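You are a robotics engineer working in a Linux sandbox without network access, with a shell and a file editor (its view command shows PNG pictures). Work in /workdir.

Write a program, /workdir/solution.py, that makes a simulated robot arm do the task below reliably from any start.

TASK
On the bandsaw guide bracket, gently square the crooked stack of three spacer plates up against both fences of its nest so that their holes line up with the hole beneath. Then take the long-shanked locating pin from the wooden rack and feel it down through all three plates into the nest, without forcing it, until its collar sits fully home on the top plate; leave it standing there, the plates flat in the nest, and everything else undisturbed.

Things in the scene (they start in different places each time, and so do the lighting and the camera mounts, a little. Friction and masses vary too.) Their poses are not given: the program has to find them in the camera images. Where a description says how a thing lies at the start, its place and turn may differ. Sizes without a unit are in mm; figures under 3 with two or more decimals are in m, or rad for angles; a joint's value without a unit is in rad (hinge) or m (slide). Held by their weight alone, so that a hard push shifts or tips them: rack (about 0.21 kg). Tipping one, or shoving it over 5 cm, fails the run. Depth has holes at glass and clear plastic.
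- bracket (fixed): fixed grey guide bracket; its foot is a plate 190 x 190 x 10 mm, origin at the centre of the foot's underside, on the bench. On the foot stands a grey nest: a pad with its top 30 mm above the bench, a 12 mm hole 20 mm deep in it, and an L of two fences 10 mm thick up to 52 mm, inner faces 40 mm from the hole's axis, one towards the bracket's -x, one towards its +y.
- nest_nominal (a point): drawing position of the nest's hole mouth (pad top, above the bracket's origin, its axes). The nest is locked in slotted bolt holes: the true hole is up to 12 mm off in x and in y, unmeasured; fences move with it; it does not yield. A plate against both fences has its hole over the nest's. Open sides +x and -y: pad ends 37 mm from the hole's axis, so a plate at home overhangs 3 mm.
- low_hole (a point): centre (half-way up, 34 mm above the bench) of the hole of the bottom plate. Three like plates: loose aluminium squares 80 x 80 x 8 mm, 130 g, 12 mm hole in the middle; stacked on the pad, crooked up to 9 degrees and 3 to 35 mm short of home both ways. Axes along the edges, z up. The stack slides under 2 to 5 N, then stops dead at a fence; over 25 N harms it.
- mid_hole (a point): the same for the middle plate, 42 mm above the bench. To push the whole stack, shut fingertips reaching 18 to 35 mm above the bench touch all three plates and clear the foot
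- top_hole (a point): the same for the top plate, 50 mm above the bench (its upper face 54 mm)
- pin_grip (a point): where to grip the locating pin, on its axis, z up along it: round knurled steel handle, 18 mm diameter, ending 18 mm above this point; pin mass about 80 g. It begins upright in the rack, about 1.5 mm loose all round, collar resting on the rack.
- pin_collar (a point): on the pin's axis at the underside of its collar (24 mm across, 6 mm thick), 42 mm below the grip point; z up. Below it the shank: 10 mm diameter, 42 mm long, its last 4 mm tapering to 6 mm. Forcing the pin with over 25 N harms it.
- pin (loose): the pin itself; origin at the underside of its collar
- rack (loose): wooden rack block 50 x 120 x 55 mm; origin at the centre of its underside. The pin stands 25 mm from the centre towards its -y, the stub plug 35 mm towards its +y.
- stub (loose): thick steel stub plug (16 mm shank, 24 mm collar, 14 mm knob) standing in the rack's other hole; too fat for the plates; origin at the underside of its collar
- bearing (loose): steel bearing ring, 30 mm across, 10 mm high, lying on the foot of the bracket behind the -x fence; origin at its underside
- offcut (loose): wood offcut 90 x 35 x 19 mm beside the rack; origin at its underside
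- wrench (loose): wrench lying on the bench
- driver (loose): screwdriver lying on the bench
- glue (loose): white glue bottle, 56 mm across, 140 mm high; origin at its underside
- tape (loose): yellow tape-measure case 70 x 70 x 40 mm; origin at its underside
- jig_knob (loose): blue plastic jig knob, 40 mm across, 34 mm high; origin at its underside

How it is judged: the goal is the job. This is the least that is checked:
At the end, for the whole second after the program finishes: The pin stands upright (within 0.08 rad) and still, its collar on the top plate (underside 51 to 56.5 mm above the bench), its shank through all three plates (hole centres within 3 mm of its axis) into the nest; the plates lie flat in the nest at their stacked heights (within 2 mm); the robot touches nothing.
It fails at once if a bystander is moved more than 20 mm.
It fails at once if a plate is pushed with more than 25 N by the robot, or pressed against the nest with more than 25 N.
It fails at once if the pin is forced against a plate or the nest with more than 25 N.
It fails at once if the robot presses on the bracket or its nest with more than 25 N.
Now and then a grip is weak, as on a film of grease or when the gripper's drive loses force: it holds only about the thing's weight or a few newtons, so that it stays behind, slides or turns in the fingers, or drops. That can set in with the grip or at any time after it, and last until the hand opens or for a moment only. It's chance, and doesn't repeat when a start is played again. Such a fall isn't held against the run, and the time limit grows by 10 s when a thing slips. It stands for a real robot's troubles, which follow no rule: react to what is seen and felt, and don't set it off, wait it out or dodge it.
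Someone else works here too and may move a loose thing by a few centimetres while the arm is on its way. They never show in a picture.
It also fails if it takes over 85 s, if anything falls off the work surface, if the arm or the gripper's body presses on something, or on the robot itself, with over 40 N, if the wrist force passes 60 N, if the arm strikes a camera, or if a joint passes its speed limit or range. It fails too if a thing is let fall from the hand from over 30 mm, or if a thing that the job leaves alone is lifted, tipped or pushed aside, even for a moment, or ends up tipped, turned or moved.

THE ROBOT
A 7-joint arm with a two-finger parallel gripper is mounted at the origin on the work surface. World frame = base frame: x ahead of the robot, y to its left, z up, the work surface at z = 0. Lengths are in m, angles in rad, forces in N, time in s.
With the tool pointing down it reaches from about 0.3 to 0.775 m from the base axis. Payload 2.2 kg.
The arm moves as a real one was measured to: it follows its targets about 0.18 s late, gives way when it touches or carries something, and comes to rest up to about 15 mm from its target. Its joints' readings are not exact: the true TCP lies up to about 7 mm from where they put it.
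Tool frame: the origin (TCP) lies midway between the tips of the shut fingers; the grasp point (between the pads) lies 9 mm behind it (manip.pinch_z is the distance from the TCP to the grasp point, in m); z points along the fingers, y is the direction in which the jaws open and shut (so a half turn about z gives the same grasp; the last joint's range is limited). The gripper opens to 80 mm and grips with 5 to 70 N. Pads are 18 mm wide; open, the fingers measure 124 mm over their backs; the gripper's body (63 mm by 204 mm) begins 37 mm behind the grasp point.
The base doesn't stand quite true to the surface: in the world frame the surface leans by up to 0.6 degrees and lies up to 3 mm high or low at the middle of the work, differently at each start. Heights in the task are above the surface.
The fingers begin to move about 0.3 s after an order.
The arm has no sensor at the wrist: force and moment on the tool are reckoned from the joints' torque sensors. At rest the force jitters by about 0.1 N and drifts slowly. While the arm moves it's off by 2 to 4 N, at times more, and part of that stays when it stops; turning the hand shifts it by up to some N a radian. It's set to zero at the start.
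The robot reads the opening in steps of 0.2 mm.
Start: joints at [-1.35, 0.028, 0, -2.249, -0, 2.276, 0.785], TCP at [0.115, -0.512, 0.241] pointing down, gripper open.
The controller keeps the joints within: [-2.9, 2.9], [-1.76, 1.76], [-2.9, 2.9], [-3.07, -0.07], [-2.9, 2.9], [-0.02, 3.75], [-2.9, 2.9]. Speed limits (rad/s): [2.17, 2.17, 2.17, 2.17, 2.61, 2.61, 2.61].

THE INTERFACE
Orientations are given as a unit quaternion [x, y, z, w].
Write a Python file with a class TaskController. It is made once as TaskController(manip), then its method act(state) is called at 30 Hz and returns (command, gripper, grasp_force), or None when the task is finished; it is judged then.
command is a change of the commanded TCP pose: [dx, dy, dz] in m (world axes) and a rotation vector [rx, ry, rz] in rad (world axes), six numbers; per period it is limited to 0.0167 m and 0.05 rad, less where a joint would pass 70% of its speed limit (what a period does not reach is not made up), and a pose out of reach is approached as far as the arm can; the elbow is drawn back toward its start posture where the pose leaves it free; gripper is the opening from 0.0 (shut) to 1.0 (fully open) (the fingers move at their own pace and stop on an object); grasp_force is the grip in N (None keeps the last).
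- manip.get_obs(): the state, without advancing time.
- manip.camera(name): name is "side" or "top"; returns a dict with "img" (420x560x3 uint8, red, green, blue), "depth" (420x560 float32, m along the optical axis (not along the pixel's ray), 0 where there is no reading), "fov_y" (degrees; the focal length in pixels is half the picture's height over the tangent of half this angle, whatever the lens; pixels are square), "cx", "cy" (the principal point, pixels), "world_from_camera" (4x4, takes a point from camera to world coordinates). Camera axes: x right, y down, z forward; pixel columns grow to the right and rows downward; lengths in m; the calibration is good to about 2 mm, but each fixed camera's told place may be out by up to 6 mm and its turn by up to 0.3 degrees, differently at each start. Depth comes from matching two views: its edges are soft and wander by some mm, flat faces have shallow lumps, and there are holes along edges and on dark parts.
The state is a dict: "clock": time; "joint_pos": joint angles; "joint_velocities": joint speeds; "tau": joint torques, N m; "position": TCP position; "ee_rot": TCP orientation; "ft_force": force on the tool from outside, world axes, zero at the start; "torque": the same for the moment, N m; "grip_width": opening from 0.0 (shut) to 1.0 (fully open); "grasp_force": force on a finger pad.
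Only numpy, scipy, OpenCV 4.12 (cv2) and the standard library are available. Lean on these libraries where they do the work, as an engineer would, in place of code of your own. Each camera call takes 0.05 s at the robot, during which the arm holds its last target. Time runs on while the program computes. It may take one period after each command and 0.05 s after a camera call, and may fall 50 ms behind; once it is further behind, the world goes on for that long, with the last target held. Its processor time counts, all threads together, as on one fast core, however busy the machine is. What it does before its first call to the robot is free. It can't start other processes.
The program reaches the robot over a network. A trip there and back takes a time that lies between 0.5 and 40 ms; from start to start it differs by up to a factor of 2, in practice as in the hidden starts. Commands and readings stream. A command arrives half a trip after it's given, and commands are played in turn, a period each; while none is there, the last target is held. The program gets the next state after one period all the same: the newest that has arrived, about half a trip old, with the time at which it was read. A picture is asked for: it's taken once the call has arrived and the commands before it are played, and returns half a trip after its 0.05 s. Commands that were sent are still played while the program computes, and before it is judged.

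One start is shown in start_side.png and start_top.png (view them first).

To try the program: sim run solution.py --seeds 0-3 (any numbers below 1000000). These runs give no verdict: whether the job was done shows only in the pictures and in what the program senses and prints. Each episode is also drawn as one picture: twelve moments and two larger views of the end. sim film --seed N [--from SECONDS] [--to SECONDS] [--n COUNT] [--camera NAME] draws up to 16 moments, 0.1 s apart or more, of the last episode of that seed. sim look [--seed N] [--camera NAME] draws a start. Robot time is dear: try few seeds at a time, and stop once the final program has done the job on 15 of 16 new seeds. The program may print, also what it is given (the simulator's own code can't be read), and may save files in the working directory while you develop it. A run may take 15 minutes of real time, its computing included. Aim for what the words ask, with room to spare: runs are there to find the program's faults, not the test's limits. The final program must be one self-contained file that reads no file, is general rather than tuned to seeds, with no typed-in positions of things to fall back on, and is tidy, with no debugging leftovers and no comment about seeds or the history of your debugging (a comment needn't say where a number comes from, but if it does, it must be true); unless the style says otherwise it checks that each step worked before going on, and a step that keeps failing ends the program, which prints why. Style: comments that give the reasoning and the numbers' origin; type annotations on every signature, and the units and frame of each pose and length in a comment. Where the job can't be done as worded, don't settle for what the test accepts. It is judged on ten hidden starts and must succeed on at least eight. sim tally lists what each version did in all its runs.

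View /workdir/start_side.png

View /workdir/start_top.png

```bash
cd /workdir; ls -la; sim --help; sim run --help; sim look --help; nproc; python3 -c "import matplotlib; print(matplotlib.__version__)"; python3 --version
```

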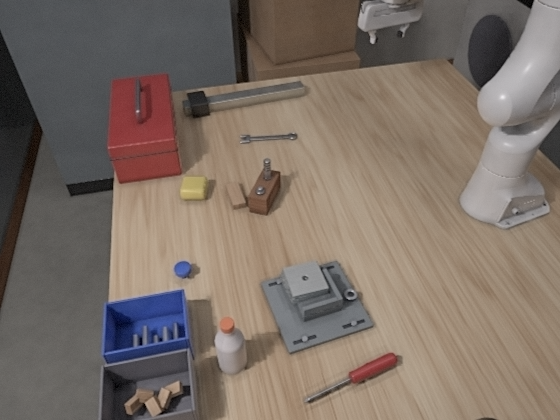

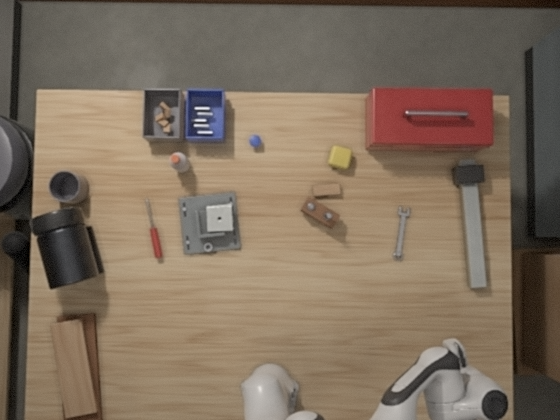

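```text
total 608
drwxr-xr-x  3 agent agent   4096 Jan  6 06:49 .
drwxr-xr-x 23 root  root    4096 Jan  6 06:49 ..
drwxr-xr-x  2 agent agent   4096 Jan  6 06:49 pics
-rw-r--r--  1 agent agent 302588 Jan  1  1970 start_side.png
-rw-r--r--  1 agent agent 304975 Jan  1  1970 start_top.png
usage: sim [-h] {run,look,film,tally} ...

positional arguments:
  {run,look,film,tally}

options:
  -h, --help            show this help message and exit
usage: sim run [-h] [--seeds SEEDS] [--film] program

positional arguments:
  program

options:
  -h, --help     show this help message and exit
  --seeds SEEDS
  --film
usage: sim look [-h] [--seed SEED] [--camera CAMERA]

options:
  -h, --help       show this help message and exit
  --seed SEED
  --camera CAMERA
4
Python 3.13.15
Traceback (most recent call last):
  File "<string>", line 1, in <module>
    import matplotlib; print(matplotlib.__version__)
    ^^^^^^^^^^^^^^^^^
ModuleNotFoundError: No module named 'matplotlib'
```

```bash
cd /workdir; mkdir -p data; cat > probe.py <<'E'
import numpy as np, pickle, time, os
class TaskController:
    def __init__(s, manip):
        s.m=manip; s.n=0
        print([a for a in dir(manip) if not a.startswith('_')], manip.pinch_z)
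    def act(s, st):
        d={'st':st}
        for c in ('side','top'):
            d[c]=[s.m.camera(c) for i in range(6)]
        print(st)
        print({k:v for k,v in d['top'][0].items() if k not in('img','depth')})
        print({k:v for k,v in d['side'][0].items() if k not in('img','depth')})
        fn='data/p_%d.pkl'%time.time_ns()
        pickle.dump(d,open(fn,'wb')); print(fn)
        return None
E
sim run probe.py --seeds 0-7; ls data pics; sim tally
```

```text
seed 0: ran (2.12 s)
  peaks (forces smoothed over 0.04 s; joint_speed as a share of its limit): {'wrist_N': 0.07, 'joint_speed': 0.0}
  printed:
    ['MotionError', 'camera', 'get_obs', 'pinch_z'] 0.0088
    {'clock': 0.0, 'joint_pos': array([-1.35010434e+00,  2.64246871e-02,  1.21034346e-04, -2.24805004e+00,
            1.77629709e-08,  2.27614399e+00,  7.85409306e-01]), 'joint_velocities': array([-0.00188319, -0.00130978, -0.00149136,  0.00033943,  0.00115386,
            0.00360286,  0.00048516]), 'tau': array([-5.36564345e-02, -2.87533248e+01,  3.91047185e-03,  2.07441348e+01,
            4.77684759e-01,  2.22065277e+00,  2.20650956e-01]), 'position': array([ 0.11506472, -0.51259757,  0.24210239]), 'ee_rot': array([ 7.80708035e-01, -6.24895405e-01,  6.52610988e-04,  5.20293875e-04]), 'ft_force': array([0., 0., 0.]), 'torque': array([-0.00156379, -0.00101152, -0.00235219]), 'grasp_force': 0.0, 'grip_width': 1.0002484472049689}
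    {'fov_y': 43.85574716599721, 'cx': 270.92211398524097, 'cy': 206.24046040381958, 'world_from_camera': array([[-0.00735793, -0.99818661,  0.05974401,  0.47529228],
           [-0.99996272,  0.0076147 ,  0.00407129, -0.01067664],
           [-0.00451884, -0.05971182, -0.99820543,  1.71614784],
           [ 0.        ,  0.        ,  0.        ,  1.        ]])}
    {'fov_y': 47.166103098665545, 'cx': 274.95482603914587, 'cy': 212.2161300163088, 'world_from_camera': array([[-0.9814377 ,  0.12016629, -0.14946605,  0.74449283],
           [ 0.19098901,  0.68317437, -0.70483755,  0.80053928],
           [ 0.01741366, -0.72030052, -0.69344353,  0.87641191],
           [ 0.        ,  0.        ,  0.        ,  1.        ]])}
    data/p_1799218213022696826.pkl
seed 1: ran (2.14 s)
  peaks (forces smoothed over 0.04 s; joint_speed as a share of its limit): {'wrist_N': 0.09, 'joint_speed': 0.0}
  printed:
    ['MotionError', 'camera', 'get_obs', 'pinch_z'] 0.0088
    {'clock': 0.0, 'joint_pos': array([-1.35009899e+00,  2.64267090e-02,  1.01063671e-04, -2.24805775e+00,
            1.61142703e-06,  2.27615968e+00,  7.85397417e-01]), 'joint_velocities': array([-0.00161004, -0.00034095,  0.00222969,  0.00151877,  0.00108536,
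            0.00236018,  0.00114558]), 'tau': array([  0.22669003, -28.82343059,   0.28460187,  20.72681587,
             0.4930437 ,   2.221191  ,   0.2201283 ]), 'position': array([ 0.11505738, -0.51259935,  0.24209937]), 'ee_rot': array([ 7.80706858e-01, -6.24896872e-01,  6.55145401e-04,  5.21896796e-04]), 'ft_force': array([0., 0., 0.]), 'torque': array([ 0.00232116, -0.00531071,  0.00157123]), 'grasp_force': 0.0, 'grip_width': 1.0002484472049689}
    {'fov_y': 43.85574716599721, 'cx': 270.92211398524097, 'cy': 206.24046040381958, 'world_from_camera': array([[-2.01885020e-02, -9.98089530e-01,  5.83927571e-02,
             4.71860386e-01],
           [-9.99792686e-01,  2.03086376e-02,  1.46459733e-03,
             1.03991607e-02],
           [-2.64767660e-03, -5.83510834e-02, -9.98292613e-01,
             1.73529270e+00],
           [ 0.00000000e+00,  0.00000000e+00,  0.00000000e+00,
             1.00000000e+00]])}
    {'fov_y': 47.166103098665545, 'cx': 274.95482603914587, 'cy': 212.2161300163088, 'world_from_camera': array([[-0.97442896,  0.16105242, -0.15668542,  0.75121986],
           [ 0.22456163,  0.67391788, -0.70385138,  0.82021808],
           [-0.00776386, -0.7210387 , -0.69285129,  0.88166995],
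           [ 0.        ,  0.        ,  0.        ,  1.        ]])}
    data/p_1799218212972496349.pkl
seed 2: ran (2.23 s)
  peaks (forces smoothed over 0.04 s; joint_speed as a share of its limit): {'wrist_N': 0.1, 'joint_speed': 0.0}
  printed:
    ['MotionError', 'camera', 'get_obs', 'pinch_z'] 0.0088
    {'clock': 0.0, 'joint_pos': array([-1.35008493e+00,  2.64309675e-02,  1.19375988e-04, -2.24805018e+00,
           -4.71492922e-06,  2.27616449e+00,  7.85401326e-01]), 'joint_velocities': array([ 1.12968785e-03,  2.40918965e-04,  9.77559233e-04, -1.21620288e-03,
            8.11233851e-04,  2.55979535e-05,  1.71374724e-04]), 'tau': array([ -0.12056528, -28.73079862,  -0.08313683,  20.75305887,
             0.48478985,   2.2238508 ,   0.19678434]), 'position': array([ 0.11507416, -0.51259941,  0.24210084]), 'ee_rot': array([ 7.80717029e-01, -6.24884159e-01,  6.56973184e-04,  5.26117065e-04]), 'ft_force': array([0., 0., 0.]), 'torque': array([ 0.00058458,  0.00304978, -0.00166102]), 'grasp_force': 0.0, 'grip_width': 1.0002484472049689}
    {'fov_y': 43.85574716599721, 'cx': 270.92211398524097, 'cy': 206.24046040381958, 'world_from_camera': array([[ 0.0146034 , -0.99767169,  0.06661788,  0.465857  ],
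           [-0.99983035, -0.01531799, -0.01022856,  0.01433335],
           [ 0.0112252 , -0.0664572 , -0.99772613,  1.73922017],
           [ 0.        ,  0.        ,  0.        ,  1.        ]])}
    {'fov_y': 47.166103098665545, 'cx': 274.95482603914587, 'cy': 212.2161300163088, 'world_from_camera': array([[-0.9844347 ,  0.12230032, -0.12621788,  0.7385879 ],
           [ 0.17573898,  0.69330436, -0.69888832,  0.81736535],
           [ 0.00203314, -0.71019131, -0.7040058 ,  0.91086748],
           [ 0.        ,  0.        ,  0.        ,  1.        ]])}
    data/p_1799218213038311735.pkl
seed 3: ran (2.13 s)
  peaks (forces smoothed over 0.04 s; joint_speed as a share of its limit): {'wrist_N': 0.09, 'joint_speed': 0.0}
  printed:
    ['MotionError', 'camera', 'get_obs', 'pinch_z'] 0.0088
    {'clock': 0.0, 'joint_pos': array([-1.35008343e+00,  2.64260590e-02,  1.38677001e-04, -2.24805201e+00,
            9.62215976e-06,  2.27615631e+00,  7.85403330e-01]), 'joint_velocities': array([ 1.27363093e-04,  1.30894481e-03, -5.51130329e-04, -9.05486766e-04,
            3.24731184e-05, -1.00328377e-03, -1.10554808e-04]), 'tau': array([ -0.30367163, -28.84801128,  -0.27319018,  20.67221178,
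             0.48398511,   2.22683222,   0.22582492]), 'position': array([ 0.11508594, -0.51259462,  0.2421019 ]), 'ee_rot': array([ 7.80720000e-01, -6.24880450e-01,  6.58555444e-04,  5.20049064e-04]), 'ft_force': array([0., 0., 0.]), 'torque': array([-0.00154483, -0.0021476 , -0.00328405]), 'grasp_force': 0.0, 'grip_width': 1.0002484472049689}
    {'fov_y': 43.85574716599721, 'cx': 270.92211398524097, 'cy': 206.24046040381958, 'world_from_camera': array([[ 0.02348149, -0.9983452 ,  0.05249272,  0.46468129],
           [-0.9996943 , -0.0230418 ,  0.00896576,  0.00459739],
           [-0.0077414 , -0.0526872 , -0.99858106,  1.73753711],
           [ 0.        ,  0.        ,  0.        ,  1.        ]])}
    {'fov_y': 47.166103098665545, 'cx': 274.95482603914587, 'cy': 212.2161300163088, 'world_from_camera': array([[-0.98204241,  0.12961067, -0.13709039,  0.7152446 ],
           [ 0.18862487,  0.66046453, -0.72677869,  0.82675339],
           [-0.00365493, -0.73958616, -0.67305197,  0.87158005],
           [ 0.        ,  0.        ,  0.        ,  1.        ]])}
    data/p_1799218212991768337.pkl
seed 4: ran (2.13 s)
  peaks (forces smoothed over 0.04 s; joint_speed as a share of its limit): {'wrist_N': 0.07, 'joint_speed': 0.0}
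  printed:
    ['MotionError', 'camera', 'get_obs', 'pinch_z'] 0.0088
    {'clock': 0.0, 'joint_pos': array([-1.35009740e+00,  2.64254290e-02,  1.03223661e-04, -2.24804882e+00,
            2.86807258e-06,  2.27615601e+00,  7.85390342e-01]), 'joint_velocities': array([-5.42125202e-04, -5.52316606e-04, -8.57908622e-04,  9.58354847e-04,
            7.61263778e-04, -7.83178526e-04, -2.24139707e-05]), 'tau': array([  0.17188705, -28.90007927,   0.19700364,  20.68662189,
             0.46859676,   2.24045495,   0.19119897]), 'position': array([ 0.11506008, -0.51260174,  0.24210359]), 'ee_rot': array([ 7.80709983e-01, -6.24892963e-01,  6.58012293e-04,  5.23543637e-04]), 'ft_force': array([0., 0., 0.]), 'torque': array([ 0.00609986, -0.00438117,  0.00655055]), 'grasp_force': 0.0, 'grip_width': 1.0002484472049689}
    {'fov_y': 43.85574716599721, 'cx': 270.92211398524097, 'cy': 206.24046040381958, 'world_from_camera': array([[ 1.20174135e-02, -9.97914614e-01,  6.34192853e-02,
             4.68767081e-01],
           [-9.99890280e-01, -1.14434258e-02,  9.40617864e-03,
            -5.85734978e-04],
           [-8.66082923e-03, -6.35253648e-02, -9.97942643e-01,
             1.74158088e+00],
           [ 0.00000000e+00,  0.00000000e+00,  0.00000000e+00,
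             1.00000000e+00]])}
    {'fov_y': 47.166103098665545, 'cx': 274.95482603914587, 'cy': 212.2161300163088, 'world_from_camera': array([[-0.96922345,  0.16289703, -0.18458184,  0.76482762],
           [ 0.24591748,  0.67542709, -0.69521424,  0.79417788],
           [ 0.01142324, -0.71920985, -0.694699  ,  0.89874269],
           [ 0.        ,  0.        ,  0.        ,  1.        ]])}
    data/p_1799218220747719975.pkl
seed 5: ran (2.12 s)
  peaks (forces smoothed over 0.04 s; joint_speed as a share of its limit): {'wrist_N': 0.09, 'joint_speed': 0.0}
  printed:
    ['MotionError', 'camera', 'get_obs', 'pinch_z'] 0.0088
    {'clock': 0.0, 'joint_pos': array([-1.35009422e+00,  2.64257175e-02,  1.14775845e-04, -2.24806001e+00,
            4.01194329e-06,  2.27614950e+00,  7.85388775e-01]), 'joint_velocities': array([-0.00092193, -0.00153197,  0.00081803,  0.00032889,  0.00082903,
           -0.00288883, -0.00102118]), 'tau': array([-5.97622918e-02, -2.87085225e+01, -1.68103775e-02,  2.07436900e+01,
            4.70494172e-01,  2.22185500e+00,  2.29664034e-01]), 'position': array([ 0.11506648, -0.51259418,  0.24209801]), 'ee_rot': array([ 7.80714851e-01, -6.24886893e-01,  6.51367426e-04,  5.17464218e-04]), 'ft_force': array([0., 0., 0.]), 'torque': array([-0.00051551,  0.00137985,  0.00221192]), 'grasp_force': 0.0, 'grip_width': 1.0002484472049689}
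    {'fov_y': 43.85574716599721, 'cx': 270.92211398524097, 'cy': 206.24046040381958, 'world_from_camera': array([[-0.01620944, -0.99828287,  0.05628999,  0.46776147],
           [-0.99986277,  0.01599115, -0.00432622,  0.00646504],
           [ 0.00341864, -0.05635239, -0.99840509,  1.72485577],
           [ 0.        ,  0.        ,  0.        ,  1.        ]])}
    {'fov_y': 47.166103098665545, 'cx': 274.95482603914587, 'cy': 212.2161300163088, 'world_from_camera': array([[-0.97709528,  0.1589437 , -0.14149812,  0.72710096],
           [ 0.21210258,  0.67352301, -0.70808139,  0.80875781],
           [-0.01724284, -0.7218751 , -0.69180852,  0.89522698],
           [ 0.        ,  0.        ,  0.        ,  1.        ]])}
    data/p_1799218220764483264.pkl
seed 6: ran (2.13 s)
  peaks (forces smoothed over 0.04 s; joint_speed as a share of its limit): {'wrist_N': 0.08, 'joint_speed': 0.0}
  printed:
    ['MotionError', 'camera', 'get_obs', 'pinch_z'] 0.0088
    {'clock': 0.0, 'joint_pos': array([-1.35010532e+00,  2.64214323e-02,  1.01490634e-04, -2.24805477e+00,
           -6.76688303e-06,  2.27616352e+00,  7.85398927e-01]), 'joint_velocities': array([ 1.16253766e-04, -1.74763039e-03, -3.74646250e-04,  1.77720863e-05,
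            3.79794102e-04, -1.00952186e-04,  3.31973178e-04]), 'tau': array([  0.19992995, -28.78096902,   0.22628959,  20.72501451,
             0.45617352,   2.22914233,   0.20460433]), 'position': array([ 0.11505402, -0.5126027 ,  0.24210378]), 'ee_rot': array([ 7.80706235e-01, -6.24897642e-01,  6.57879828e-04,  5.28169326e-04]), 'ft_force': array([0., 0., 0.]), 'torque': array([0.00268359, 0.00097659, 0.00124467]), 'grasp_force': 0.0, 'grip_width': 1.0002484472049689}
    {'fov_y': 43.85574716599721, 'cx': 270.92211398524097, 'cy': 206.24046040381958, 'world_from_camera': array([[ 1.27499208e-02, -9.99042216e-01,  4.18579747e-02,
             5.06932938e-01],
           [-9.99917836e-01, -1.27942733e-02, -7.91866669e-04,
            -7.71460780e-03],
           [ 1.32665060e-03, -4.18444393e-02, -9.99123257e-01,
             1.73089962e+00],
           [ 0.00000000e+00,  0.00000000e+00,  0.00000000e+00,
             1.00000000e+00]])}
    {'fov_y': 47.166103098665545, 'cx': 274.95482603914587, 'cy': 212.2161300163088, 'world_from_camera': array([[-0.97753296,  0.12527771, -0.16951343,  0.75079674],
           [ 0.20940251,  0.66906597, -0.71309279,  0.80442919],
           [ 0.02408103, -0.73256824, -0.6802675 ,  0.88509646],
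           [ 0.        ,  0.        ,  0.        ,  1.        ]])}
    data/p_1799218220777512173.pkl
seed 7: ran (2.19 s)
  peaks (forces smoothed over 0.04 s; joint_speed as a share of its limit): {'wrist_N': 0.08, 'joint_speed': 0.0}
  printed:
    ['MotionError', 'camera', 'get_obs', 'pinch_z'] 0.0088
    {'clock': 0.0, 'joint_pos': array([-1.35009230e+00,  2.64317390e-02,  1.23617311e-04, -2.24806200e+00,
            2.94823895e-06,  2.27615098e+00,  7.85398624e-01]), 'joint_velocities': array([ 1.62627521e-05,  1.64386123e-04,  1.69496020e-03, -2.87167223e-04,
            7.23166514e-04,  8.38950077e-04, -7.21307504e-04]), 'tau': array([ -0.16817676, -28.73443926,  -0.18782114,  20.78266158,
             0.47362868,   2.19954237,   0.22264057]), 'position': array([ 0.11507167, -0.51259196,  0.24209411]), 'ee_rot': array([ 7.80715351e-01, -6.24886273e-01,  6.48640425e-04,  5.15639518e-04]), 'ft_force': array([0., 0., 0.]), 'torque': array([-0.00327579,  0.00219375,  0.005943  ]), 'grasp_force': 0.0, 'grip_width': 1.0002484472049689}
    {'fov_y': 43.85574716599721, 'cx': 270.92211398524097, 'cy': 206.24046040381958, 'world_from_camera': array([[ 0.02991691, -0.99677952,  0.07440136,  0.44623382],
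           [-0.99940248, -0.02854033,  0.0194972 , -0.0139365 ],
           [-0.01731098, -0.0749402 , -0.99703776,  1.71935976],
           [ 0.        ,  0.        ,  0.        ,  1.        ]])}
    {'fov_y': 47.166103098665545, 'cx': 274.95482603914587, 'cy': 212.2161300163088, 'world_from_camera': array([[-0.97325085,  0.17977347, -0.14305344,  0.72171503],
           [ 0.2285792 ,  0.69504651, -0.68166113,  0.79388408],
           [-0.02311579, -0.69612632, -0.71754708,  0.89833836],
           [ 0.        ,  0.        ,  0.        ,  1.        ]])}
    data/p_1799218221159457401.pkl
8 run
data:
p_1799218212972496349.pkl
p_1799218212991768337.pkl
p_1799218213022696826.pkl
p_1799218213038311735.pkl
p_1799218220747719975.pkl
p_1799218220764483264.pkl
p_1799218220777512173.pkl
p_1799218221159457401.pkl

pics:
version 1, probe.py: 8 runs, on seeds 0-7; peak wrist force 0 N, highest fall 0 mm, largest shift of a thing to be left alone 0 mm
The program as it stands hasn't run.
```

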